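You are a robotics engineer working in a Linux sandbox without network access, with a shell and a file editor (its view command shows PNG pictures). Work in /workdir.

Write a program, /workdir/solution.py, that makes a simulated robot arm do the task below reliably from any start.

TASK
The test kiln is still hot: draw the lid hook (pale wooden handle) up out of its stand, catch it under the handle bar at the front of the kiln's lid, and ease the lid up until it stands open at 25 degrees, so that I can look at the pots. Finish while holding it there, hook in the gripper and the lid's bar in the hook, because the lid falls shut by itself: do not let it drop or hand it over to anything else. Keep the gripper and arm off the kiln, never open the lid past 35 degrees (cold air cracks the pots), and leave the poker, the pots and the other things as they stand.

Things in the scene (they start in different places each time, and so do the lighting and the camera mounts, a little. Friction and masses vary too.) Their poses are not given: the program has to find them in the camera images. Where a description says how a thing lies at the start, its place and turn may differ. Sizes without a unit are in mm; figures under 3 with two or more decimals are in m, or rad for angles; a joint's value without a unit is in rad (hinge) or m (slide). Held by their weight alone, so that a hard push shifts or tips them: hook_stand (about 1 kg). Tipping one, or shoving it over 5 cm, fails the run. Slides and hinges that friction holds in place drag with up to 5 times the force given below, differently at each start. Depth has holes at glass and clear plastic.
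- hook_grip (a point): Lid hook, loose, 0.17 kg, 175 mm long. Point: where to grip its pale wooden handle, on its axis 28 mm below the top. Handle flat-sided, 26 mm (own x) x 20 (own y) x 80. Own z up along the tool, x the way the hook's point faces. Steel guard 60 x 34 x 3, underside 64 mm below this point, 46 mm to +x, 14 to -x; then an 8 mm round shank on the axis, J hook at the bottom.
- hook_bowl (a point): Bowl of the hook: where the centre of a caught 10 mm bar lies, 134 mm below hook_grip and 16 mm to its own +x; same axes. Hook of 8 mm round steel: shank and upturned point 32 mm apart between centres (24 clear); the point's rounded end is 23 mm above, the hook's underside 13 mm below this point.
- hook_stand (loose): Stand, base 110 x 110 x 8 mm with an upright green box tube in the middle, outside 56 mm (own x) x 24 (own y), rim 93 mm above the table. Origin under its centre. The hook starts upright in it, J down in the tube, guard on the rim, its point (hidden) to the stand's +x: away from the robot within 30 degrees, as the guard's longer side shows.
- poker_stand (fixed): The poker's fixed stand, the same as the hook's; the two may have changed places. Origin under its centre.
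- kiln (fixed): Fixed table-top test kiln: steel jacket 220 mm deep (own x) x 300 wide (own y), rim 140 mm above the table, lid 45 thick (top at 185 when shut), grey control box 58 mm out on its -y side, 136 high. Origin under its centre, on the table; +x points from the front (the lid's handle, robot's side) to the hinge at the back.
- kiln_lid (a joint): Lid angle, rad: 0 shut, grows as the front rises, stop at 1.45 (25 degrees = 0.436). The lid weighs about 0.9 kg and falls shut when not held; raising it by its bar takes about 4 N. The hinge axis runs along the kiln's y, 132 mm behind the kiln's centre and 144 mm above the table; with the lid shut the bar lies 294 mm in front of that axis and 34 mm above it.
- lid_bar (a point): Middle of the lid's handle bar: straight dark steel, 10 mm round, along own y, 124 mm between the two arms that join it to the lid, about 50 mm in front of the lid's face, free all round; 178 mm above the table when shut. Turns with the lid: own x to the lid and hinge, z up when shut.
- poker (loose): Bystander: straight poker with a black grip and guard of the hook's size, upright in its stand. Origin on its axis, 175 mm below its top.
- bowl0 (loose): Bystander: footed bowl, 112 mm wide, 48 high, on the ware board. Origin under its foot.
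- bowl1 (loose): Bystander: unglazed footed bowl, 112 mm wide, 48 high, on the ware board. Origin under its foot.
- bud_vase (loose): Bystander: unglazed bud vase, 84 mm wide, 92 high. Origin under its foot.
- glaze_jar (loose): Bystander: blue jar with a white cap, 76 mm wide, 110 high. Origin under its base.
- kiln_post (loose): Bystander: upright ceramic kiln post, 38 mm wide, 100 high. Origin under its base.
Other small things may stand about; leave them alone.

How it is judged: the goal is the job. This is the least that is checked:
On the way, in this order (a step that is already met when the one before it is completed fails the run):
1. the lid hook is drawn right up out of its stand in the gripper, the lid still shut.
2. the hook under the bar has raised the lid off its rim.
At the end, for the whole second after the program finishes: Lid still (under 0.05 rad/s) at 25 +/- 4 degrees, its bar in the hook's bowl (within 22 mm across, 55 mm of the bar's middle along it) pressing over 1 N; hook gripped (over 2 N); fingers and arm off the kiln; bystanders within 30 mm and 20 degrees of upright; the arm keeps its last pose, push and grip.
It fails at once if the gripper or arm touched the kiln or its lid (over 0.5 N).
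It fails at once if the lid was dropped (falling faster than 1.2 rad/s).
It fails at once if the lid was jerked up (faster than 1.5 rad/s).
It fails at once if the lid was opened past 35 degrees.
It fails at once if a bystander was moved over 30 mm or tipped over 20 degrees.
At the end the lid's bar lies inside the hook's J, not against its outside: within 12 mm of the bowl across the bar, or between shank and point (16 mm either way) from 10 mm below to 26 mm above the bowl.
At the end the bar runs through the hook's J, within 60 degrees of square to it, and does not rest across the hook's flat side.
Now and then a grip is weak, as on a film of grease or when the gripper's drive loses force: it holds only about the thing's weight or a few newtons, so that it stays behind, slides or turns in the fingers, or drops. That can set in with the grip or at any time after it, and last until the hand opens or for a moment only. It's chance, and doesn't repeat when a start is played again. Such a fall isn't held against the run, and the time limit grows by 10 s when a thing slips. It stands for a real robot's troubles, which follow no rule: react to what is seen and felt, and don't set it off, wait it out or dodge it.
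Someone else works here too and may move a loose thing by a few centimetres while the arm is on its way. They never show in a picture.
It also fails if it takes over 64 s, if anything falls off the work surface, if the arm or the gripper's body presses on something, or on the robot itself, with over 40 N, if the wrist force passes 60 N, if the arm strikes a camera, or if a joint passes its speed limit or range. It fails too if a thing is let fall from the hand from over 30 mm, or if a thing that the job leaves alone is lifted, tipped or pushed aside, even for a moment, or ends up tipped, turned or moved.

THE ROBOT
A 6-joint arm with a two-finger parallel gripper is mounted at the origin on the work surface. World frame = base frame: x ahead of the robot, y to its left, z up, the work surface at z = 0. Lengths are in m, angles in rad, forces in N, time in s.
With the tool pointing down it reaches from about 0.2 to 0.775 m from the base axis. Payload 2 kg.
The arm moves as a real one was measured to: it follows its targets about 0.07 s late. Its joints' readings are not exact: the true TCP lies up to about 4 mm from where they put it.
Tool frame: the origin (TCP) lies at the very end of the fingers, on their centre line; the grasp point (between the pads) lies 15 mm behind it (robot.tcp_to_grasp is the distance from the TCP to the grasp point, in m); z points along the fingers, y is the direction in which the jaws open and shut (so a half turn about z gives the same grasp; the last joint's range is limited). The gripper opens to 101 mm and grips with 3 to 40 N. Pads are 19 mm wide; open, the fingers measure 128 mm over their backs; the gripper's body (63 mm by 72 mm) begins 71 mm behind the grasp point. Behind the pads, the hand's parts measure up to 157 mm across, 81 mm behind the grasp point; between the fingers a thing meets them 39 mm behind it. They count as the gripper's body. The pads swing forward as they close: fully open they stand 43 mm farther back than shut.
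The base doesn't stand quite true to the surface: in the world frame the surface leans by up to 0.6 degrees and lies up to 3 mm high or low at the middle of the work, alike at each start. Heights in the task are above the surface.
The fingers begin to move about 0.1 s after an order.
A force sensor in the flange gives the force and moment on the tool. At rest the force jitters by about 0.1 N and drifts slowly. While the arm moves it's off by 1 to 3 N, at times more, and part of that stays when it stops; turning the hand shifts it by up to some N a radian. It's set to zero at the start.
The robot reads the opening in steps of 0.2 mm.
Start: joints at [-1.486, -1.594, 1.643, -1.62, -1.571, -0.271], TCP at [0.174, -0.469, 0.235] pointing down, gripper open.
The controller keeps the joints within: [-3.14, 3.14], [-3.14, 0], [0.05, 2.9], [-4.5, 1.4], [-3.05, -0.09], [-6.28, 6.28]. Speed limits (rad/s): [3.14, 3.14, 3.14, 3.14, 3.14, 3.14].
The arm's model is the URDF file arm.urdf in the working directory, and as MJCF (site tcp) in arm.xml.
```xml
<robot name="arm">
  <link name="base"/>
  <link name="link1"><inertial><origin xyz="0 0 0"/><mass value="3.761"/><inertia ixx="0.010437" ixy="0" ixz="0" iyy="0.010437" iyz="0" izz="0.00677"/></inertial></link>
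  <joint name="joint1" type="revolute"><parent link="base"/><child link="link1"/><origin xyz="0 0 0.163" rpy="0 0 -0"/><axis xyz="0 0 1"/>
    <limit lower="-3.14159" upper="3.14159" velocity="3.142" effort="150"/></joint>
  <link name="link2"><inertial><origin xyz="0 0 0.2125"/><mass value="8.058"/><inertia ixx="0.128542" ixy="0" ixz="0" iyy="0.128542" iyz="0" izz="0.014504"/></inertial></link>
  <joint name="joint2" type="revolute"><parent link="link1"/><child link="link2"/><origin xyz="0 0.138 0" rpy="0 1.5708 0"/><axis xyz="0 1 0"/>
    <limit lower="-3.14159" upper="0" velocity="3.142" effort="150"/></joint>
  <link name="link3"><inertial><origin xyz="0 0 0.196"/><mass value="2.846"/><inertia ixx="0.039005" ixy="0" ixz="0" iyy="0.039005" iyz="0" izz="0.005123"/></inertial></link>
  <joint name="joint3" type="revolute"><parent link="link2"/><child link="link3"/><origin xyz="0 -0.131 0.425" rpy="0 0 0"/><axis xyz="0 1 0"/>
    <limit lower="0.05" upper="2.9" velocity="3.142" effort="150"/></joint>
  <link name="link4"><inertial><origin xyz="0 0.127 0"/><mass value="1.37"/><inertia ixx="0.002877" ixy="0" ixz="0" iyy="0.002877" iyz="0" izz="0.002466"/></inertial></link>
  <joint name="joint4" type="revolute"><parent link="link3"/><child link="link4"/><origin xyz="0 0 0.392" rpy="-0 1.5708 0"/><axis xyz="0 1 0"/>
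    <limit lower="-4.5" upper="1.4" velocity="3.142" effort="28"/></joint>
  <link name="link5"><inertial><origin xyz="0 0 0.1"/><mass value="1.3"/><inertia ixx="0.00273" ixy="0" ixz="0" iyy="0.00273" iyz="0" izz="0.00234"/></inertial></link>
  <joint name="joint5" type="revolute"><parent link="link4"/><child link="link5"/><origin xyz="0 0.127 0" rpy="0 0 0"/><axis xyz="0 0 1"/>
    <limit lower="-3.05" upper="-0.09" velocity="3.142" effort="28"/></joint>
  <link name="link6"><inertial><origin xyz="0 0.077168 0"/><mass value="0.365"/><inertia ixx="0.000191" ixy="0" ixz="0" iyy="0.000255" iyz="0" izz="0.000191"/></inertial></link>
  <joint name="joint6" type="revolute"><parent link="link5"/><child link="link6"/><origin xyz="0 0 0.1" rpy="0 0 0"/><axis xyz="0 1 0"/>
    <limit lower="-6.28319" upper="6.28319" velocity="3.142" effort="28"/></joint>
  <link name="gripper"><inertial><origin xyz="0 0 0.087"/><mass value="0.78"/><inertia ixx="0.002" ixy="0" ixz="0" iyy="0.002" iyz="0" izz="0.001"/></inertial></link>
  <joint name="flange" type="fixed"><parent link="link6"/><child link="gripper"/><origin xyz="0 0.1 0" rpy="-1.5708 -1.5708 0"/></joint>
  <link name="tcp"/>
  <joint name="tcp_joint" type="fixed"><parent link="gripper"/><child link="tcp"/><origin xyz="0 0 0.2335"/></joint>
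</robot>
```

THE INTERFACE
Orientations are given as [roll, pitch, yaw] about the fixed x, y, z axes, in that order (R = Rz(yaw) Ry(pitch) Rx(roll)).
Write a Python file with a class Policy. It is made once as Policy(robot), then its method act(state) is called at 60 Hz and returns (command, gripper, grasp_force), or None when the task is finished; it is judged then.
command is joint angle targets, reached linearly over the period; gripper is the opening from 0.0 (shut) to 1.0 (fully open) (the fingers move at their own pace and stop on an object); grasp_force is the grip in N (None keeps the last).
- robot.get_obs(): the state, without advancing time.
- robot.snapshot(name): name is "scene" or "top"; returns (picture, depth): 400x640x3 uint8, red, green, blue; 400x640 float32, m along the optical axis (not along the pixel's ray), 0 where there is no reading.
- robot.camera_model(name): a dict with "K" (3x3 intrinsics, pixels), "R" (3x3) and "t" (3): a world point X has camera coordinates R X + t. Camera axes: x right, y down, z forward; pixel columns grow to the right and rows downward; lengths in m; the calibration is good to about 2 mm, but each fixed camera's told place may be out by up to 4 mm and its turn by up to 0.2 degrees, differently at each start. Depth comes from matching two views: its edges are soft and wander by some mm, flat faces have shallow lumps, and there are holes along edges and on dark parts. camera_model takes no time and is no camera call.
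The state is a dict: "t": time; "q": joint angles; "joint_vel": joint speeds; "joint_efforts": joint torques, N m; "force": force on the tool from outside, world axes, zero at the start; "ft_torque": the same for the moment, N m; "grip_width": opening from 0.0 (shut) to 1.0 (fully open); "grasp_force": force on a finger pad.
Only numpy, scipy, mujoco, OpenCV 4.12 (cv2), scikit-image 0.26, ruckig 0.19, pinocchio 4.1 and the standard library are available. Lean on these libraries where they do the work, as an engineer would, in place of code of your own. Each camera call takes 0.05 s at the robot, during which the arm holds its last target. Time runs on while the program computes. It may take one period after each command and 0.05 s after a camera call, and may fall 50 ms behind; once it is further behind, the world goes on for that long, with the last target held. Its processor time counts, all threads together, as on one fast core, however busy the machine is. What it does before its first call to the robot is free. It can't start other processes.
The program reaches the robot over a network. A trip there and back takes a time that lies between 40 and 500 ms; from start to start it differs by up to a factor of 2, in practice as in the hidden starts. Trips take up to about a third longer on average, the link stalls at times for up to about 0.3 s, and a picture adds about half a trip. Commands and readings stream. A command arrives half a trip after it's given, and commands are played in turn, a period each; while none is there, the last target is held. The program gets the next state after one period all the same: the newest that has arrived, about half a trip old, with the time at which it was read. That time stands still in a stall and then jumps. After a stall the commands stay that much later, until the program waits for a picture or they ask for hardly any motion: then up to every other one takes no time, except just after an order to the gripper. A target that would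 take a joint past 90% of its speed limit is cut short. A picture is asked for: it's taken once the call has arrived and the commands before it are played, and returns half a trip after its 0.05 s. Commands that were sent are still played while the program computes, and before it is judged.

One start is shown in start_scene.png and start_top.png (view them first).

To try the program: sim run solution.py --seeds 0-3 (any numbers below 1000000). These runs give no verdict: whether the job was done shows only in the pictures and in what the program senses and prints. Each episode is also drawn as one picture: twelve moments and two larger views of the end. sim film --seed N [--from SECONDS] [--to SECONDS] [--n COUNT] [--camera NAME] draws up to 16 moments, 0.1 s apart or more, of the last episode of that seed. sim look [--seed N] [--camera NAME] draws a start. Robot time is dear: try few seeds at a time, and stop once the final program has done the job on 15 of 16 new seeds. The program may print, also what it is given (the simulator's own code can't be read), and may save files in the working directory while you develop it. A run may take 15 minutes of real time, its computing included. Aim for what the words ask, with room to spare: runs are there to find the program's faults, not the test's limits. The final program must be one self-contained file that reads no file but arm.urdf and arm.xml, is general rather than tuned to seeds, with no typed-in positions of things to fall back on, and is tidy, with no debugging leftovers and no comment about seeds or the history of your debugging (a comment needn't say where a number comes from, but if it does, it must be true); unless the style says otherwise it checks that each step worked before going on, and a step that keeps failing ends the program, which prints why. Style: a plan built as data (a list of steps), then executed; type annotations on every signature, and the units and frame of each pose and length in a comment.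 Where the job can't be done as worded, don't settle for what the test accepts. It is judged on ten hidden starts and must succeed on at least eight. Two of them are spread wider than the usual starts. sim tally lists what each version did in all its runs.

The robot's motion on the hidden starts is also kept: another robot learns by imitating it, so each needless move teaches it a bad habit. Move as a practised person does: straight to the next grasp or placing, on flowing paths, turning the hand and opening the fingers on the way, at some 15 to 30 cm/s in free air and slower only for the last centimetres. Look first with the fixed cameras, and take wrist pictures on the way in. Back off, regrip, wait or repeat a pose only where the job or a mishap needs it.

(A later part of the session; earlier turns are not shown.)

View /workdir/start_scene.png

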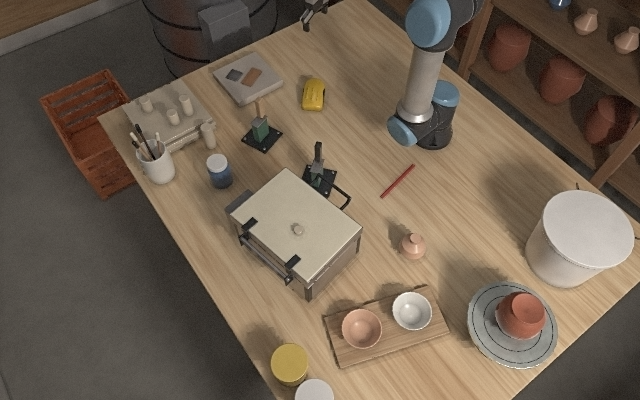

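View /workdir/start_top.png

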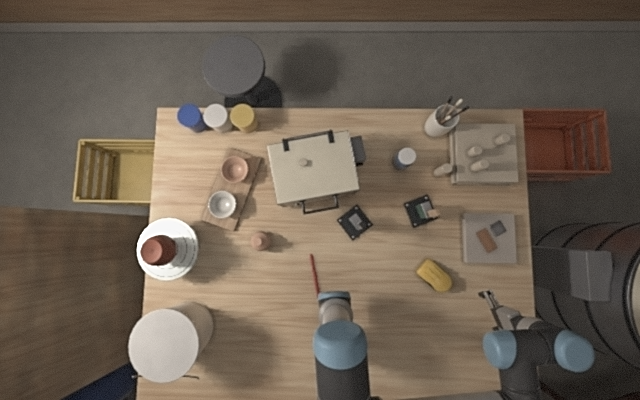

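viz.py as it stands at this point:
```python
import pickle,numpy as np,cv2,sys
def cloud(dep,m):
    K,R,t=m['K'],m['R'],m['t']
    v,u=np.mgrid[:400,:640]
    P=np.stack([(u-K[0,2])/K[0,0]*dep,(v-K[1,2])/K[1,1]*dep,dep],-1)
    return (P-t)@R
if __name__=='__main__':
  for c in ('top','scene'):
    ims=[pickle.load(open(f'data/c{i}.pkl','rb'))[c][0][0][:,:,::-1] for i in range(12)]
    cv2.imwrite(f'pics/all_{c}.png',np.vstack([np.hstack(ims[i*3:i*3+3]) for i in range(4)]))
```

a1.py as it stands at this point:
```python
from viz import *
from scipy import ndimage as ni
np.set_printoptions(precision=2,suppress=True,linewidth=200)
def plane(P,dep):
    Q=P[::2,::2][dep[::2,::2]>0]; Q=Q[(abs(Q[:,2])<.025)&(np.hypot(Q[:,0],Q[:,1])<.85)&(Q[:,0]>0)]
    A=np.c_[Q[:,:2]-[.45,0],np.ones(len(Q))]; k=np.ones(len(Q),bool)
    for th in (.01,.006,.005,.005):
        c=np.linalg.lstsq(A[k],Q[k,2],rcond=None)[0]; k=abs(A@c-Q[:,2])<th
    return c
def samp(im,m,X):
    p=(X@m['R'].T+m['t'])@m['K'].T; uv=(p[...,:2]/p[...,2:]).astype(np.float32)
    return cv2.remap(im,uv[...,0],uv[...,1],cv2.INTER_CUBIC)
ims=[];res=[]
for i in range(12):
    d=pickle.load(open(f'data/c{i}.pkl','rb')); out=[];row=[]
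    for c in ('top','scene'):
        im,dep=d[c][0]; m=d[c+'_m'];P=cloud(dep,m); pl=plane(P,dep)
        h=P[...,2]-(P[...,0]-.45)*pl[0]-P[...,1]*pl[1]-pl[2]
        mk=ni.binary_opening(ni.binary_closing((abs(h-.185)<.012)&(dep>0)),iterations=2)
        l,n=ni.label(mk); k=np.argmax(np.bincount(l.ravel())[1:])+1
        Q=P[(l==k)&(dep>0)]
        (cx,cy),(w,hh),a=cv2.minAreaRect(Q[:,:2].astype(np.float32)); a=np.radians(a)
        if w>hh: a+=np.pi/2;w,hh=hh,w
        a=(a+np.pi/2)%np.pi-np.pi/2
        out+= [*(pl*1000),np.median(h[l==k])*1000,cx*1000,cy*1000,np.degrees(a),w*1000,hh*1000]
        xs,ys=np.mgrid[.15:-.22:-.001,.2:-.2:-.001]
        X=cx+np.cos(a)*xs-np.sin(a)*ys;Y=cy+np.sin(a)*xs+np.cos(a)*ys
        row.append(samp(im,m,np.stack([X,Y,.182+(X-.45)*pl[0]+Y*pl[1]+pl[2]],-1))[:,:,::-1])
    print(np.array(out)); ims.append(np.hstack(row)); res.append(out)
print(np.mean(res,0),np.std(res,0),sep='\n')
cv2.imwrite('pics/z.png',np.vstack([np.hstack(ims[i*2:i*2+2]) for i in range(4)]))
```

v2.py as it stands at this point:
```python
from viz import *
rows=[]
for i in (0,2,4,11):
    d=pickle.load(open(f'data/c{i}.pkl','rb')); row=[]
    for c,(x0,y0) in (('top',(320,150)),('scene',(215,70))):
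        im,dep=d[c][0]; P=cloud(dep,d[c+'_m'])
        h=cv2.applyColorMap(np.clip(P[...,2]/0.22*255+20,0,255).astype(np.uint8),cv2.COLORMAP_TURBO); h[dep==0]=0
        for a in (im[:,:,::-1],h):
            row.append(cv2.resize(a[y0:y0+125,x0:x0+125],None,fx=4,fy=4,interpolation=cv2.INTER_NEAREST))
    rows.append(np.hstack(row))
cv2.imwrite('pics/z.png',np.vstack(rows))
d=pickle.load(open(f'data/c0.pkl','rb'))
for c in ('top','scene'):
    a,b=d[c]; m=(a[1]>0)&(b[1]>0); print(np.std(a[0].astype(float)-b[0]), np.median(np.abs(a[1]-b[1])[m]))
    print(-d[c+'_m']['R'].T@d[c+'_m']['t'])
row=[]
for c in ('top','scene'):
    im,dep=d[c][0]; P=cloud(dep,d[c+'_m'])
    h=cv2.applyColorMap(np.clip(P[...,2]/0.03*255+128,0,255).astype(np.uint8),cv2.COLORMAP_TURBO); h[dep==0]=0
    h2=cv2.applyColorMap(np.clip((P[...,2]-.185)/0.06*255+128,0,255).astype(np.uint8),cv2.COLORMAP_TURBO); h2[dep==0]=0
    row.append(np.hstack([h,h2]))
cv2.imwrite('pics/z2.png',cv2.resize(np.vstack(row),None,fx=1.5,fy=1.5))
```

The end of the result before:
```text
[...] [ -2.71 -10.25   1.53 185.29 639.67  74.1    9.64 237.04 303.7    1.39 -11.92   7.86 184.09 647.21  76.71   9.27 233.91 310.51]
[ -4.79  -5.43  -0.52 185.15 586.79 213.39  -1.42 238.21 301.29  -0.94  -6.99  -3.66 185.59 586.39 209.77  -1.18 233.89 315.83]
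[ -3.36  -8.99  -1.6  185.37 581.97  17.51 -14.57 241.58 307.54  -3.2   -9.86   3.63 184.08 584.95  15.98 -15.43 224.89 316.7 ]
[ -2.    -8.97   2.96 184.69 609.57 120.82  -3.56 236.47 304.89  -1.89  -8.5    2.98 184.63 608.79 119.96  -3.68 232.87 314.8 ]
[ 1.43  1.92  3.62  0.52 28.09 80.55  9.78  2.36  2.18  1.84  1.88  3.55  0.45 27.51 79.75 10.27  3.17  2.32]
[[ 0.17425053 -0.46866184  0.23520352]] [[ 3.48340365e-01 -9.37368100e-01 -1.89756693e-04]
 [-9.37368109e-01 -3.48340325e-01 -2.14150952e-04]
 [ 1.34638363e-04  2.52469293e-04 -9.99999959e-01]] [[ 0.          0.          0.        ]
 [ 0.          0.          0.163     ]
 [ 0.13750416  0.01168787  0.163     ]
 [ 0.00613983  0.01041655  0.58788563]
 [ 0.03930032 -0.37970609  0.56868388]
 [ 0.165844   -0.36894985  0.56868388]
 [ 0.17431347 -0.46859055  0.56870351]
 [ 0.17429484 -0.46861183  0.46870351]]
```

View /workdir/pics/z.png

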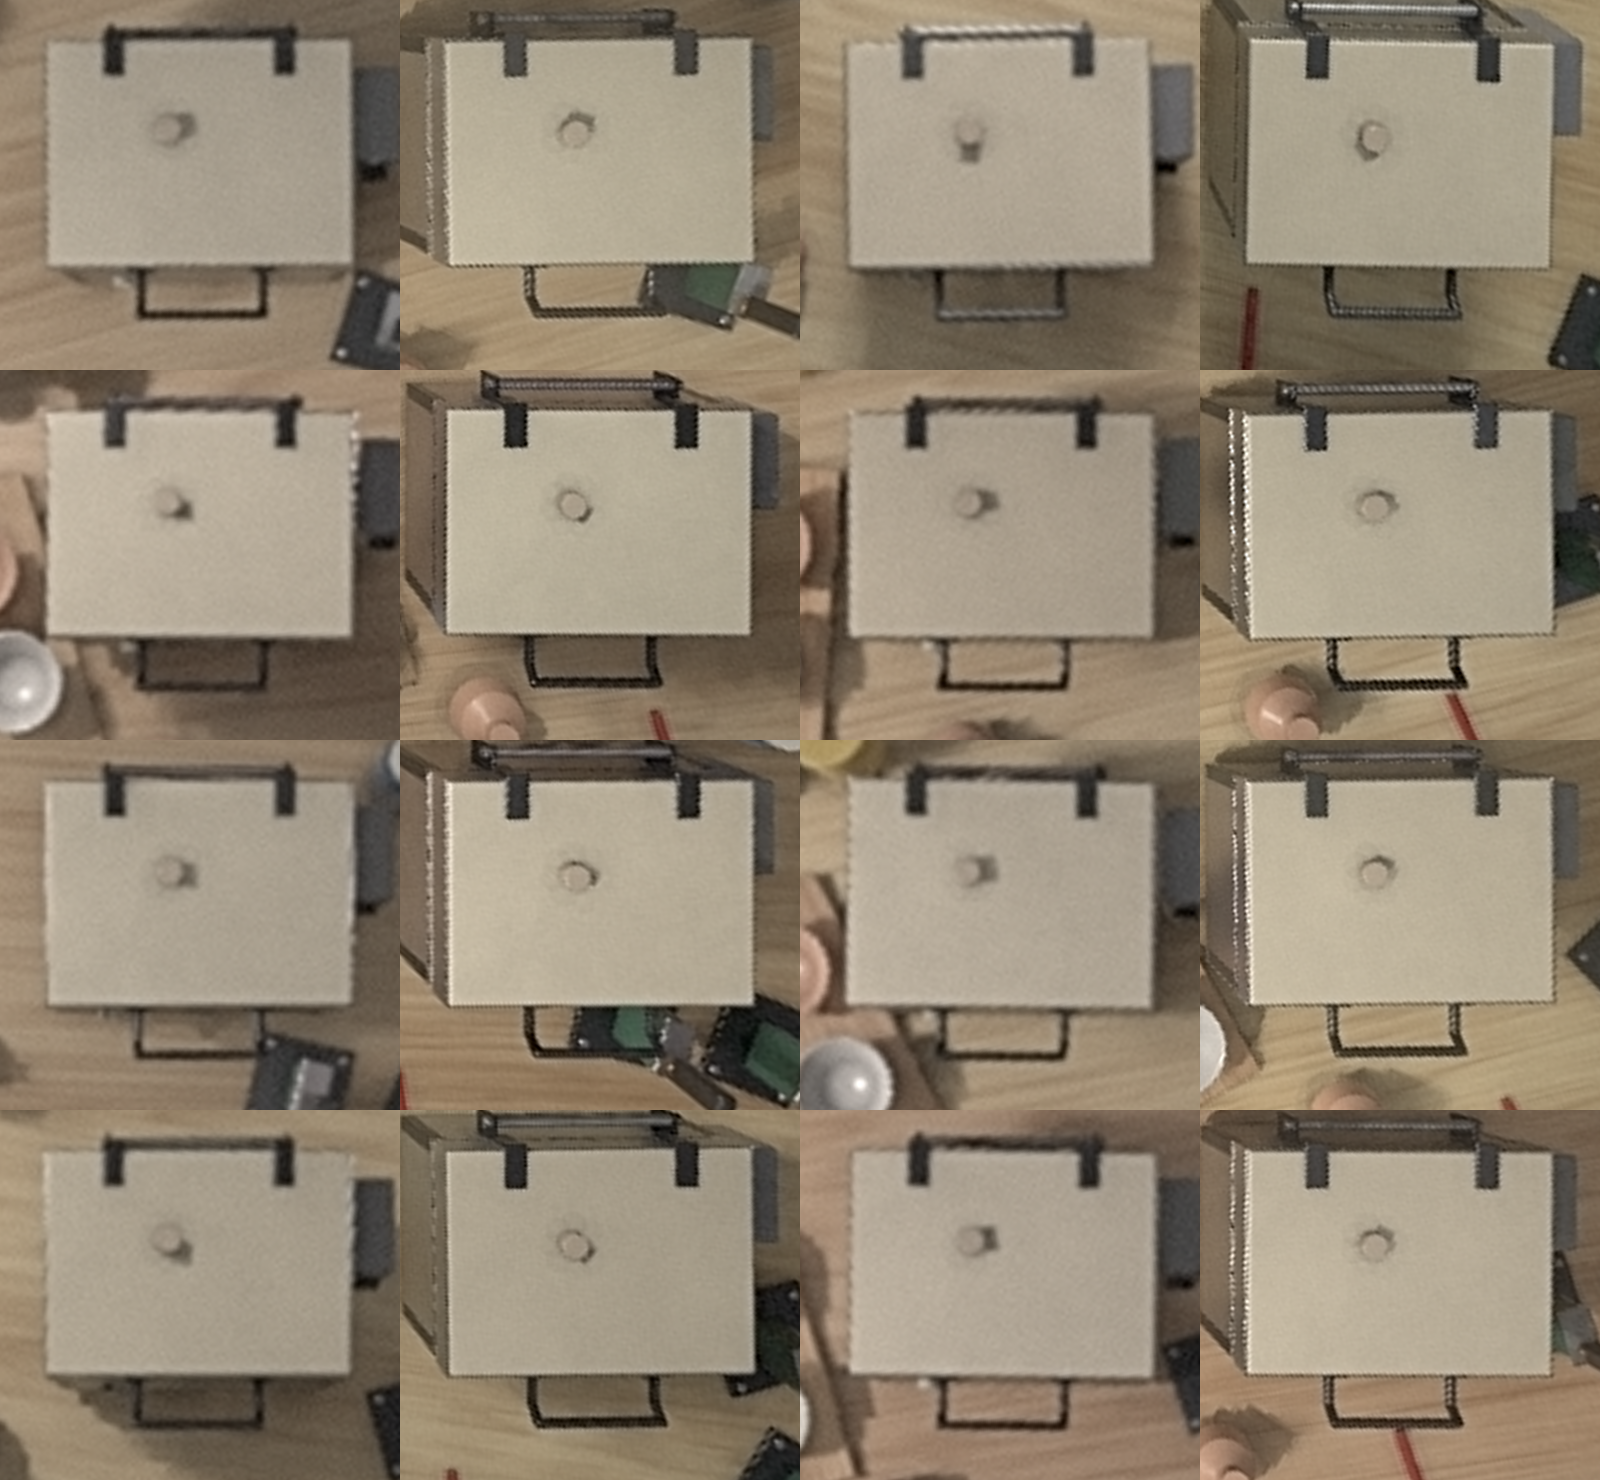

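```bash
cd /workdir; cat > a2.py <<'E'
from viz import *
import time
from scipy import ndimage as ni
from scipy.optimize import least_squares, minimize
from scipy.spatial.transform import Rotation as Rot
np.set_printoptions(precision=1,suppress=True,linewidth=200)
exec(open('a1.py').read().split('ims=[]')[0].split("linewidth=200)")[1])
def outline(im,m,zf,size,hgt,p,pol,reach=(.012,.006,.004)):
    g=im.astype(np.float32).mean(2); p=np.array(p,float)
    s=np.linspace(-.45,.45,24); hx,hy=np.array(size)/2
    pts=[];nr=[]
    for n,t,h,l in (((1,0),(0,1),hx,2*hy),((-1,0),(0,1),hx,2*hy),((0,1),(1,0),hy,2*hx),((0,-1),(1,0),hy,2*hx)):
        pts.append(np.array(n)*h+np.outer(s*l,t)); nr.append(np.tile(n,(len(s),1)))
    pts=np.vstack(pts);nr=np.vstack(nr).astype(float)
    for r in reach:
        c,sn=np.cos(p[2]),np.sin(p[2]);R=np.array([[c,-sn],[sn,c]])
        o=np.arange(-r,r+1e-6,.0005)
        XY=(pts[:,None]+nr[:,None]*o[None,:,None])@R.T+p[:2]
        X=np.dstack([XY,hgt+zf(XY)])
        pr=ni.gaussian_filter1d(samp(g,m,X),2,axis=1,order=1,mode='nearest')*-pol
        k=pr.argmax(1); w=np.sqrt(np.clip(pr.max(1),0,None)); e=o[k]
        A=np.c_[nr,nr[:,1]*pts[:,0]-nr[:,0]*pts[:,1],abs(nr)]
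        ww=w.copy()
        for _ in range(6):
            x=np.linalg.lstsq(A*ww[:,None],e*ww,rcond=None)[0]; ww=w/np.sqrt(1+((A@x-e)/.001)**2)
        p[:2]+=R@x[:2];p[2]+=x[2]
    return p,np.array(size)+2*x[3:]
res={k:[] for k in ('own','avg')}
for i in range(12):
    d=pickle.load(open(f'data/c{i}.pkl','rb')); V={}
    for c in ('top','scene'):
        im,dep=d[c][0]; m=d[c+'_m'];P=cloud(dep,m); pl=plane(P,dep)
        h=P[...,2]-(P[...,0]-.45)*pl[0]-P[...,1]*pl[1]-pl[2]
        mk=ni.binary_opening(ni.binary_closing((abs(h-.185)<.012)&(dep>0)),iterations=2)
        l,n=ni.label(mk); k=np.argmax(np.bincount(l.ravel())[1:])+1
        Q=P[(l==k)&(dep>0)]
        (cx,cy),(w,hh),a=cv2.minAreaRect(Q[:,:2].astype(np.float32)); a=np.radians(a)
        if w>hh: a+=np.pi/2
        a=(a+np.pi/2)%np.pi-np.pi/2
        V[c]=(im,m,pl,(cx,cy,a))
    for mode in res:
        o=[]
        for c in V:
            im,m,pl,p=V[c]
            if mode=='avg': pl=(V['top'][2]+V['scene'][2])/2
            p,sz=outline(im,m,lambda XY:(XY[...,0]-.45)*pl[0]+XY[...,1]*pl[1]+pl[2],(.224,.304),.185,p,1)
            o.append([p[0]*1e3,p[1]*1e3,np.degrees(p[2]),*sz*1e3,V[c][2][2]*1e3])
        res[mode].append([*(np.array(o[0])-o[1])[:3],*o[0][3:],*o[1][3:]])
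for k in res: print(k);print(np.array(res[k]));print(np.mean(res[k],0),np.std(res[k],0))
E
python3 a2.py
```

```text
own
[[ -0.1  -1.2  -0.1 224.3 303.1   4.7 222.4 303.7   2.9]
 [ -6.1   1.7  -0.3 226.7 301.4   1.4 223.7 302.2  -1. ]
 [ -2.4   0.4  -0.6 223.6 304.1   0.3 222.8 303.    6.5]
 [  4.2  -4.5  -0.2 221.9 304.3   8.7 221.9 306.6   3.1]
 [ -1.3  -2.5  -0.  223.2 307.3   7.3 222.8 304.    1.7]
 [  2.5  -2.1  -0.3 224.1 304.9  -3.  221.4 305.1   9.1]
 [  4.9  -0.8  -0.4 223.1 304.4   5.2 223.2 304.4  -0.2]
 [  0.5  -5.5   0.1 223.  302.    4.9 221.5 306.    4.5]
 [ -2.8   1.   -0.  223.9 301.9   6.6 222.  304.6   1.3]
 [ -7.1  -3.9   0.  223.8 307.1   1.5 221.5 305.5   7.9]
 [ -1.3  -1.1   0.  224.4 305.2  -0.5 222.8 307.4  -3.7]
 [ -4.7   0.6  -0.4 224.1 307.5  -1.6 222.1 306.6   3.6]]
[ -1.1  -1.5  -0.2 223.8 304.4   3.  222.3 304.9   3. ] [3.6 2.2 0.2 1.1 2.  3.6 0.7 1.5 3.6]
avg
[[ -0.1  -1.5  -0.  224.4 303.3   4.7 222.4 303.3   2.9]
 [ -6.4   1.1  -0.3 226.9 301.6   1.4 223.3 302.   -1. ]
 [ -2.    1.2  -0.6 222.8 303.3   0.3 223.2 303.9   6.5]
 [  3.8  -5.4  -0.2 222.4 305.1   8.7 221.6 305.8   3.1]
 [ -1.7  -4.3  -0.1 223.6 307.7   7.3 222.2 303.2   1.7]
 [  3.2  -0.8  -0.4 223.1 303.5  -3.  222.4 306.7   9.1]
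 [  4.7  -2.3  -0.4 223.6 305.1   5.2 222.7 303.5  -0.2]
 [  0.5  -5.6   0.1 223.3 302.2   4.9 221.5 305.8   4.5]
 [ -3.1   0.   -0.1 224.4 302.5   6.6 221.6 303.7   1.3]
 [ -6.8  -2.    0.1 223.  306.3   1.5 222.1 306.7   7.9]
 [ -1.6  -1.4   0.  224.6 305.5  -0.5 222.4 307.2  -3.7]
 [ -4.3   2.3  -0.4 223.4 306.9  -1.6 222.5 307.4   3.6]]
[ -1.2  -1.6  -0.2 223.8 304.4   3.  222.3 304.9   3. ] [3.6 2.4 0.2 1.1 1.9 3.6 0.6 1.8 3.6]
```

```bash
cd /workdir; cat > solution.py <<'E'
"""Draw the lid hook from its stand, catch the kiln lid's bar with it and hold the lid open.

Lengths are in m, angles in rad, forces in N, times in s. A pose is a 4x4 matrix.
Frames:
  table  the robot's base frame, levelled so that the work surface is z = 0;
         everything is in this frame unless a comment names another
  hook   origin at the grip point, z up the handle, x the way the point faces
  kiln   origin on the table under its centre, x from the bar to the hinge
  tool   origin at the fingertips, z along the fingers, y along the jaws' travel
"""
from __future__ import annotations

from dataclasses import dataclass
from pathlib import Path
from typing import Any, Callable, Iterator, Optional, Sequence

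import cv2
import mujoco
import numpy as np
from scipy import ndimage
from scipy.optimize import least_squares
from scipy.spatial.transform import Rotation, Slerp

cv2.setNumThreads(1)

Array = np.ndarray
Command = tuple[Array, float, float]  # joint targets (rad), opening (0..1), grip (N)
Motion = Iterator[Command]

PERIOD = 1 / 60  # s
UP = np.array([0.0, 0.0, 1.0])

# The hook and its stand; m, hook frame. A box is (centre, half sizes).
HANDLE = (np.array([0.0, 0.0, -0.012]), np.array([0.013, 0.010, 0.040]))
GUARD = (np.array([0.016, 0.0, -0.0625]), np.array([0.030, 0.017, 0.0015]))
TUBE = (np.array([0.016, 0.0, -0.1065]), np.array([0.028, 0.012, 0.0425]))
BOWL = np.array([0.016, 0.0, -0.134])
WIRE = np.array([[0, 0, -0.052], [0, 0, -0.127], [0.0047, 0, -0.1383], [0.016, 0, -0.143],
                 [0.0273, 0, -0.1383], [0.032, 0, -0.127], [0.032, 0, -0.115]])  # shank and J
WIRE_RADIUS = 0.004
HOOK_DROP = 0.147  # m, from the grip point down to the J's underside
GRIP_HEIGHT = 0.157  # m, grip point above the table while the hook is in its stand
BASE_SIZE, BASE_TOP = (0.110, 0.110), 0.008  # m, the stand's base plate

# The kiln; m, kiln frame, lid shut.
LID_SIZE, LID_TOP = (0.224, 0.304), 0.185
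HINGE = np.array([0.132, 0.0, 0.144])
BAR = np.array([-0.162, 0.0, 0.178])
LID_GOAL = np.radians(25.0)

STROKE = 0.101  # m, the gripper's full opening
OPEN_WIDTH = 0.062  # m, opening for the approach
GRIP_FORCE = 40.0  # N

FAST, SLOW, LID_SPEED = 0.26, 0.08, 0.06  # m/s: in free air, near things, raising the lid
TURN_SPEED, JOINT_SPEED = 1.5, 1.8  # rad/s
BLEND_TIME = 0.45  # s, over which a change of speed or direction is spread
JOINT_RANGE = np.array([[-3.14, -3.14, 0.05, -4.5, -3.05, -6.28],
                        [3.14, 0.0, 2.9, 1.4, -0.09, 6.28]])  # rad


class Mishap(Exception):
    """A step did not do what it should."""


# ---------------------------------------------------------------- geometry

def pose(xyz: Sequence[float] = (0, 0, 0), rotvec: Sequence[float] = (0, 0, 0)) -> Array:
    """Pose from a position (m) and a rotation vector (rad), both in the parent frame."""
    out = np.eye(4)
    out[:3, :3] = cv2.Rodrigues(np.array(rotvec, float))[0]
    out[:3, 3] = xyz
    return out


def inverse(frame: Array) -> Array:
    return np.linalg.inv(frame)


def apply(frame: Array, points: Array) -> Array:
    """Points (m) in `frame`, expressed in its parent."""
    return points @ frame[:3, :3].T + frame[:3, 3]


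def shifted(frame: Array, offset: Array) -> Array:
    """`frame` moved by `offset` (m, parent frame)."""
    return pose(offset) @ frame


def heading(frame: Array) -> float:
    """Direction (rad) of the frame's x axis about its parent's z."""
    return float(np.arctan2(frame[1, 0], frame[0, 0]))


def box_distance(points: Array, box: tuple[Array, Array]) -> Array:
    """Signed distance (m) from points to a box given in the same frame."""
    excess = np.abs(points - box[0]) - box[1]
    return np.linalg.norm(np.maximum(excess, 0), axis=-1) + np.minimum(excess.max(-1), 0)


def hook_distance(points: Array) -> Array:
    """Signed distance (m) from points (hook frame) to the hook's surface."""
    start, along = WIRE[:-1], np.diff(WIRE, axis=0)
    offset = points[:, None] - start
    share = np.clip((offset * along).sum(-1) / (along * along).sum(-1), 0, 1)
    wire = np.linalg.norm(offset - share[..., None] * along, axis=-1).min(1) - WIRE_RADIUS
    return np.minimum(wire, np.minimum(box_distance(points, HANDLE), box_distance(points, GUARD)))


def bar_position(angle: float) -> Array:
    """Middle of the lid's bar (m, kiln frame) with the lid open by `angle` (rad)."""
    return apply(pose(HINGE, (0, angle, 0)), BAR - HINGE)


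# ---------------------------------------------------------------- perception

class View:
    """One picture and its depth points (m), in the frame that `camera` is given in."""

    def __init__(self, picture: Array, depth: Array, intrinsics: Array, camera: Array) -> None:
        self.picture, self.depth, self.intrinsics, self.camera = picture, depth, intrinsics, camera
        self.grey = cv2.cvtColor(picture, cv2.COLOR_RGB2GRAY).astype(np.float32)
        self.valid = depth > 0
        rows, cols = np.indices(depth.shape, np.float32)
        scaled = cv2.merge([cols * depth, rows * depth, depth])
        to_frame = np.c_[camera[:3, :3] @ np.linalg.inv(intrinsics), camera[:3, 3]]
        self.points = cv2.transform(scaled, to_frame)
        self.height = np.where(self.valid, self.points[..., 2], -1.0)

    def sample(self, points: Array) -> tuple[Array, Array]:
        """Brightness where the points (m) appear, and how far (m) the seen surface lies behind them."""
        local = apply(inverse(self.camera), points)
        pixel = local @ self.intrinsics.T
        where = [pixel[..., 1] / pixel[..., 2], pixel[..., 0] / pixel[..., 2]]
        grey = ndimage.map_coordinates(self.grey, where, order=1, mode="nearest")
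        depth = ndimage.map_coordinates(self.depth, where, order=0)
        return grey, np.where(depth > 0, depth - local[..., 2], np.nan)


def fit_plane(points: Array, tolerances: Sequence[float]) -> Array:
    """(a, b, c) of the plane z = a x + b y + c (m), dropping points beyond each tolerance (m) in turn."""
    design = np.c_[points[:, :2], np.ones(len(points))]
    plane = np.linalg.lstsq(design, points[:, 2], rcond=None)[0]
    for tolerance in tolerances:
        near = np.abs(design @ plane - points[:, 2]) < tolerance
        plane = np.linalg.lstsq(design[near], points[near, 2], rcond=None)[0]
    return plane


def find_surface(view: View) -> Array:
    """The work surface within the arm's reach as a plane (see fit_plane), in the view's frame."""
    points = view.points[::3, ::3][np.abs(view.height[::3, ::3]) < 0.025]
    reachable = (points[:, 0] > 0) & (np.hypot(points[:, 0], points[:, 1]) < 0.85)
    return fit_plane(points[reachable], (0.010, 0.006, 0.005))


def plane_pose(plane: Array) -> Array:
    """Pose whose z = 0 is a nearly level plane (see fit_plane)."""
    return pose((0, 0, plane[2]), (plane[1], -plane[0], 0))


def fit_outline(views: Sequence[View], guess: Array, size: tuple[float, float], height: float,
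                bright: bool) -> Array:
    """Refine the pose of a level rectangle, `size` (m) at `height` (m), on its edges in the pictures."""
    normals = np.repeat([[1.0, 0, 0], [-1, 0, 0], [0, 1, 0], [0, -1, 0]], 20, axis=0)
    along = np.tile(np.linspace(-0.45, 0.45, 20), 4)[:, None] * np.cross(UP, normals)
    edge = (normals / 2 + along) * [*size, 0] + height * UP
    turn = np.cross(edge, normals)[:, 2]
    # Unknowns: shift in x and y, turn, and growth, which takes up the edges' blur.
    design = np.tile(np.c_[normals[:, :2], turn, np.ones(len(edge))], (len(views), 1))
    for reach in (0.012, 0.006, 0.004):  # m, searched on either side of an edge
        steps = np.arange(-reach, reach + 1e-6, 0.0005)
        probes = apply(guess, edge[:, None] + normals[:, None] * steps[:, None])
        errors, weights = [], []
        for view in views:
            grey, behind = view.sample(probes)
            slope = ndimage.gaussian_filter1d(-grey if bright else grey, 2, order=1, mode="nearest")
            hidden = (behind < -0.025).any(1)
            errors.append(steps[slope.argmax(1)])
            weights.append(np.sqrt(slope.max(1).clip(0)) * ~hidden)
        error, strength = np.concatenate(errors), np.concatenate(weights)
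        weight = strength
        for _ in range(6):
            step = np.linalg.lstsq(design * weight[:, None], error * weight, rcond=1e-3)[0]
            weight = strength / np.hypot(1, (design @ step - error) / 0.001)
        guess = guess @ pose((step[0], step[1], 0), (0, 0, step[2]))
    return guess


def find_kiln(view: View) -> Array:
    """The kiln's pose, from the top of its shut lid."""
    level = (np.abs(view.height - LID_TOP) < 0.012).astype(np.uint8)
    level = cv2.morphologyEx(level, cv2.MORPH_CLOSE, np.ones((3, 3), np.uint8))
    level = cv2.morphologyEx(level, cv2.MORPH_OPEN, np.ones((5, 5), np.uint8))
    _, labels, stats, _ = cv2.connectedComponentsWithStats(level)
    for label in 1 + np.argsort(-stats[1:, cv2.CC_STAT_AREA])[:4]:
        points = view.points[(labels == label) & view.valid]
        centre, sides, degrees = cv2.minAreaRect(points[:, :2].copy())
        if np.abs(np.sort(sides) - LID_SIZE).max() < 0.04:
            yaw = np.radians(degrees) + (np.pi / 2 if sides[0] > sides[1] else 0.0)
            if np.dot(centre, [np.cos(yaw), np.sin(yaw)]) < 0:  # the bar is on the robot's side
                yaw += np.pi
            return fit_outline([view], pose((*centre, 0), (0, 0, yaw)), LID_SIZE, LID_TOP, True)
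    raise Mishap("the kiln's lid is not in the picture")


def is_wood(colours: Array) -> Array:
    """Which RGB colours could be the pale wooden handle."""
    red, green, blue = np.moveaxis(colours.astype(np.float32), -1, 0)
    return (red > 70) & (red > 1.15 * blue) & (red > 1.03 * green) & (red < 1.55 * green)


def fit_standing_hook(views: Sequence[View], guess: Array) -> tuple[Array, float]:
    """Pose of the hook upright in its stand near `guess`, and the share of depth points it explains."""
    clouds = []
    for view in views:
        points = view.points[(view.height > 0.03) & (view.height < 0.195)]
        clouds.append(points[np.hypot(*(points[:, :2] - apply(guess, TUBE[0] / 2)[:2]).T) < 0.05])
    points = np.vstack(clouds)
    if len(points) < 40:
        return guess, 0.0

    def placed(change: Array) -> Array:
        return guess @ pose((change[0], change[1], 0), (0, 0, change[2]))

    def misfit(change: Array) -> Array:
        local = apply(inverse(placed(change)), points)
        return np.minimum.reduce([box_distance(local, box) for box in (HANDLE, GUARD, TUBE)])

    fit = least_squares(misfit, np.zeros(3), loss="cauchy", f_scale=0.003, x_scale=(1, 1, 30),
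                        max_nfev=15, ftol=1e-4)
    return placed(fit.x), float(np.mean(np.abs(fit.fun) < 0.006))


def find_standing_hook(views: Sequence[View]) -> Optional[Array]:
    """Pose of the hook if it stands in its stand: a pale handle on a dark base plate."""
    tops = []
    for view in views:
        high = (view.height > 0.13) & (view.height < 0.20)
        count, labels, stats, _ = cv2.connectedComponentsWithStats(
            cv2.morphologyEx((high & is_wood(view.picture)).astype(np.uint8), cv2.MORPH_OPEN,
                             np.ones((2, 2), np.uint8)))
        for label in range(1, count):
            if 10 <= stats[label, cv2.CC_STAT_AREA] <= 250:
                top = np.median(view.points[(labels == label) & view.valid], axis=0)[:2]
                if 0.2 < np.hypot(*top) < 0.8 and all(np.hypot(*(top - t)) > 0.03 for t in tops):
                    tops.append(top)
    best, best_score = None, 0.55
    for top in tops:
        guess = pose((*top, GRIP_HEIGHT), (0, 0, np.arctan2(top[1], top[0])))
        if not on_dark_plate(views, guess):
            continue
        hook, score = fit_standing_hook(views, guess)
        if score > best_score:
            best, best_score = hook, score
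    if best is None:
        return None
    under = pose((TUBE[0][0], 0, -GRIP_HEIGHT))  # the stand in the hook frame
    stand = best @ under
    for _ in range(2):
        stand = fit_outline(views, stand, BASE_SIZE, BASE_TOP, False)
    find_standing_hook.dbg = (best, stand @ inverse(under), best_score, len(tops))
    return pose(best[:3, 3], (0, 0, heading(stand)))


def on_dark_plate(views: Sequence[View], hook: Array) -> bool:
    """Whether the stand's dark base plate shows under a hook standing at this pose."""
    turns = np.linspace(0, 2 * np.pi, 24, endpoint=False)
    ring = np.c_[np.cos(turns), np.sin(turns), 0 * turns]
    centre = np.array([TUBE[0][0], 0, BASE_TOP - GRIP_HEIGHT])
    for view in views:
        inner, behind = view.sample(apply(hook, centre + 0.04 * ring))
        outer, _ = view.sample(apply(hook, centre + 0.10 * ring))
        seen = ~(np.abs(behind) > 0.015)
        if seen.sum() >= 6 and np.median(inner[seen]) < 0.65 * np.percentile(outer, 75):
            return True
    return False


class Eyes:
    """The two fixed cameras, made to agree on the work surface and on the kiln."""

    NAMES = ("top", "scene")

    def __init__(self, robot: Any) -> None:
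        self.robot = robot
        self.intrinsics: dict[str, Array] = {}
        self.cameras: dict[str, Array] = {}  # camera poses

    def look(self, name: str) -> View:
        return View(*self.robot.snapshot(name), self.intrinsics[name], self.cameras[name])

    def survey(self) -> tuple[Array, Array, list[View]]:
        """The table frame's pose in the base frame, the kiln's pose, and one view per camera."""
        shots = {name: self.robot.snapshot(name) for name in self.NAMES}
        planes, kilns = [], []
        for name in self.NAMES:
            model = self.robot.camera_model(name)
            to_camera = np.eye(4)
            to_camera[:3, :3], to_camera[:3, 3] = model["R"], model["t"]
            self.intrinsics[name] = np.array(model["K"])
            planes.append(find_surface(View(*shots[name], self.intrinsics[name], inverse(to_camera))))
            self.cameras[name] = inverse(to_camera @ plane_pose(planes[-1]))
            kilns.append(find_kiln(View(*shots[name], self.intrinsics[name], self.cameras[name])))
        apart = inverse(kilns[0]) @ kilns[1]
        if np.linalg.norm(apart[:3, 3]) > 0.025 or abs(heading(apart)) > 0.05:
            raise Mishap("the two cameras disagree about the kiln")
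        kiln = kilns[0] @ pose(apart[:3, 3] / 2, (0, 0, heading(apart) / 2))
        for name, seen in zip(self.NAMES, kilns):
            self.cameras[name] = shifted(self.cameras[name], kiln[:3, 3] - seen[:3, 3])
        views = [View(*shots[name], self.intrinsics[name], self.cameras[name]) for name in self.NAMES]
        return plane_pose(np.mean(planes, axis=0)), kiln, views
E
cat > a3.py <<'E'
import pickle,time,numpy as np,cv2
from solution import *
np.set_printoptions(precision=1,suppress=True,linewidth=200)
class R:
    def __init__(s,d,k=0): s.d=d;s.k=k
    def snapshot(s,n): return s.d[n][s.k]
    def camera_model(s,n): return s.d[n+'_m']
def pp(T): return np.array([T[0,3]*1e3,T[1,3]*1e3,np.degrees(heading(T))])
def draw(v,T,boxes,sc=6,w=30):
    c=apply(inverse(v.camera),apply(T,GUARD[0]))@v.intrinsics.T; c=(c[:2]/c[2]).astype(int)
    im=cv2.getRectSubPix(v.picture[:,:,::-1].copy(),(2*w+1,2*w+1),tuple(map(float,c))); im=cv2.resize(im,None,fx=sc,fy=sc,interpolation=cv2.INTER_CUBIC)
    def pr(P):
        p=apply(inverse(v.camera),apply(T,P))@v.intrinsics.T; return np.round((p[:,:2]/p[:,2:]-c+w+.5)*sc-.5).astype(int)
    S=np.array([[i,j,k] for i in(-1,1) for j in(-1,1) for k in(-1,1)])
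    for b in boxes:
        if isinstance(b,np.ndarray): cv2.polylines(im,[pr(b)],False,(0,255,255),1);continue
        p=pr(b[0]+b[1]*S)
        for i in range(8):
            for j in range(i):
                if abs(S[i]-S[j]).sum()==2: cv2.line(im,tuple(map(int,p[i])),tuple(map(int,p[j])),(0,0,255),1)
    return im
if __name__=='__main__':
  ims=[];E=[]
  for i in range(12):
    d=pickle.load(open(f'data/c{i}.pkl','rb'))
    for k in (0,1):
        t=time.process_time();tb,kiln,views=Eyes(R(d,k)).survey();t1=time.process_time()
        h=find_standing_hook(views);t2=time.process_time()
        a,b,s,n=find_standing_hook.dbg
        e=[pp(inverse(b)@x) for x in (a,fit_standing_hook(views[:1],b)[0],fit_standing_hook(views[1:],b)[0])];E.append(np.hstack(e))
        print(i,pp(kiln),pp(b),*e,round(s,2),n,round(t1-t,3),round(t2-t1,3))
    ims+= [draw(v,b,[HANDLE,GUARD,(np.array([.016,0,-.149]),np.array([.055,.055,0]))],5) for v in views]
  print(np.mean(E,0),np.std(E,0))
  cv2.imwrite('pics/z.png',np.vstack([np.hstack(ims[i*6:i*6+6]) for i in range(4)]))
E
OPENBLAS_NUM_THREADS=1 python3 a3.py
```

View /workdir/pics/z.png

```text
0 [657.8  67.7 -15.8] [ 322.9 -360.1   13.1] [-2.6 -2.2 -3.6] [-2.5 -0.8  0.9] [-2.6 -5.  -0.1] 0.89 2 0.052 0.038
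0 [657.6  67.7 -15.7] [ 322.6 -360.1   12.9] [-2.1 -3.2 -1.8] [-2.  -2.   5.8] [-2.  -7.5  4.6] 0.89 2 0.061 0.039
1 [578.   75.9  14.3] [ 499.3 -430.5   -5.3] [-2.8 -2.8  3.4] [ 4.2 -1.6  0.3] [-4.5 -4.5  7.9] 0.88 8 0.04 0.095
1 [578.1  75.8  14.3] [ 499.6 -430.6   -5.2] [ 2.8 -1.4 -6.9] [ 4.4 -0.5 -5.2] [-5.1 -2.8 -4. ] 0.87 6 0.024 0.083
2 [607.7 212.1  -7. ] [ 492.6 -211.6  -26. ] [ 1.2 -1.9  2.3] [ 2.1 -1.5  2.3] [-2.  -3.3  6.1] 0.91 7 0.026 0.04
2 [607.9 212.2  -7. ] [ 492.5 -212.   -26.2] [ 2.3 -1.7  0.3] [ 3.1 -0.8  1.6] [-2.6 -3.7  4.3] 0.93 7 0.025 0.044
3 [583.2 190.3 -12.8] [ 512.4 -240.2  -25.4] [  1.   -0.9 -14.7] [1.9 1.4 6.6] [ 8.1 -5.4 -9.1] 0.81 6 0.026 0.067
3 [583.  190.3 -12.9] [ 512.3 -240.5  -25.6] [ 0.7 -4.3 -3.8] [0.5 1.6 5.6] [ 5.2 -7.3  0.6] 0.79 3 0.032 0.054
4 [593.8 -20.3   2.6] [ 354.4 -306.5  -19.5] [-0.5 -3.1 -0. ] [ 1.  -1.9  0.6] [-1.7 -4.9  2.2] 0.9 5 0.027 0.05
4 [594.  -20.    2.6] [ 354.6 -305.7  -19.7] [-0.5 -2.7 -6.3] [ 0.4 -2.7 -0.6] [-1.  -2.4 -9.2] 0.9 2 0.024 0.03
5 [638.1 232.2 -13.5] [ 518.6 -384.1  -18.4] [ 0.8 -2.1  1. ] [ 1.8 -1.1  0.3] [-4.4 -4.1  4.9] 0.9 4 0.027 0.047
5 [638.1 232.2 -13.5] [ 518.7 -383.9  -18.3] [ 0.4 -4.3  4.2] [-0.  -2.7  1.3] [ 1.5 -4.9  5. ] 0.92 4 0.023 0.038
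6 [634.5  64.3   8.7] [ 510.  -229.    24.2] [-6.9 -3.9  1.3] [-0.1 -1.9  7.2] [-8.3 -4.3 -2. ] 0.86 6 0.024 0.037
6 [634.6  64.3   8.8] [ 510.3 -229.    24.1] [-5.5 -5.5  0.1] [-1.   0.1  3.9] [-7.  -7.6  1.2] 0.79 6 0.024 0.04
7 [571.  152.7  -8.8] [ 410.4 -229.9   18.6] [-4.5 -0.4 -1.5] [-0.1  0.2 -3.7] [-6.3 -1.1 -0. ] 0.9 6 0.025 0.054
7 [571.2 153.   -8.8] [ 410.2 -229.8   18.6] [-4.  -1.  -0.6] [ 0.8  0.6 -2.4] [-5.2 -3.6  3.6] 0.9 7 0.024 0.063
8 [607.4 161.3  -3.9] [496.4 -99.   -9.6] [ 2.1 -4.8  0.4] [ 3.3  1.  -1.6] [ 1.2 -6.8  4.5] 0.84 5 0.033 0.061
8 [607.4 161.3  -3.9] [496.5 -98.8  -9.6] [ 1.9 -2.9 -5.3] [ 3.8  0.5 -2. ] [-0.3 -5.5  1.1] 0.87 10 0.03 0.125
9 [639.7  73.9   9.3] [ 461.9 -135.1   -8.1] [-1.5 -2.1  8.1] [ 0.3 -2.4  0.1] [-1.9 -2.   9.6] 0.88 3 0.024 0.03
9 [639.9  74.    9.3] [ 462.1 -135.    -7.6] [-1.5 -2.9  3.4] [ 0.7 -0.3 -4.2] [-2.  -6.8 15. ] 0.82 5 0.023 0.044
10 [582.8 211.1  -1.1] [ 524.8 -384.8  -11.5] [-0.4 -2.  -5.1] [ 0.2  0.  -4.6] [-6.2 -7.2  4. ] 0.89 5 0.031 0.04
10 [582.9 211.3  -0.9] [ 524.9 -384.9  -11.3] [  0.1  -2.8 -11.2] [ 0.8  0.6 -2.9] [-1.9 -6.7 -6.9] 0.86 7 0.025 0.041
11 [581.9  16.2 -15. ] [ 455.5 -260.1  -20.8] [-2.7 -2.3  2.3] [ 1.7  1.1 -0. ] [-4.  -5.6  9.3] 0.87 6 0.036 0.048
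11 [581.9  16.  -15. ] [ 455.6 -260.   -20.8] [ 1.1 -1.8 -1.3] [2.4 1.1 0.3] [-3.3 -4.1  4.5] 0.87 4 0.028 0.041
[-0.9 -2.6 -1.5  1.2 -0.5  0.4 -2.3 -4.9  2.4] [2.5 1.2 4.9 1.8 1.3 3.4 3.6 1.8 5.7]
```

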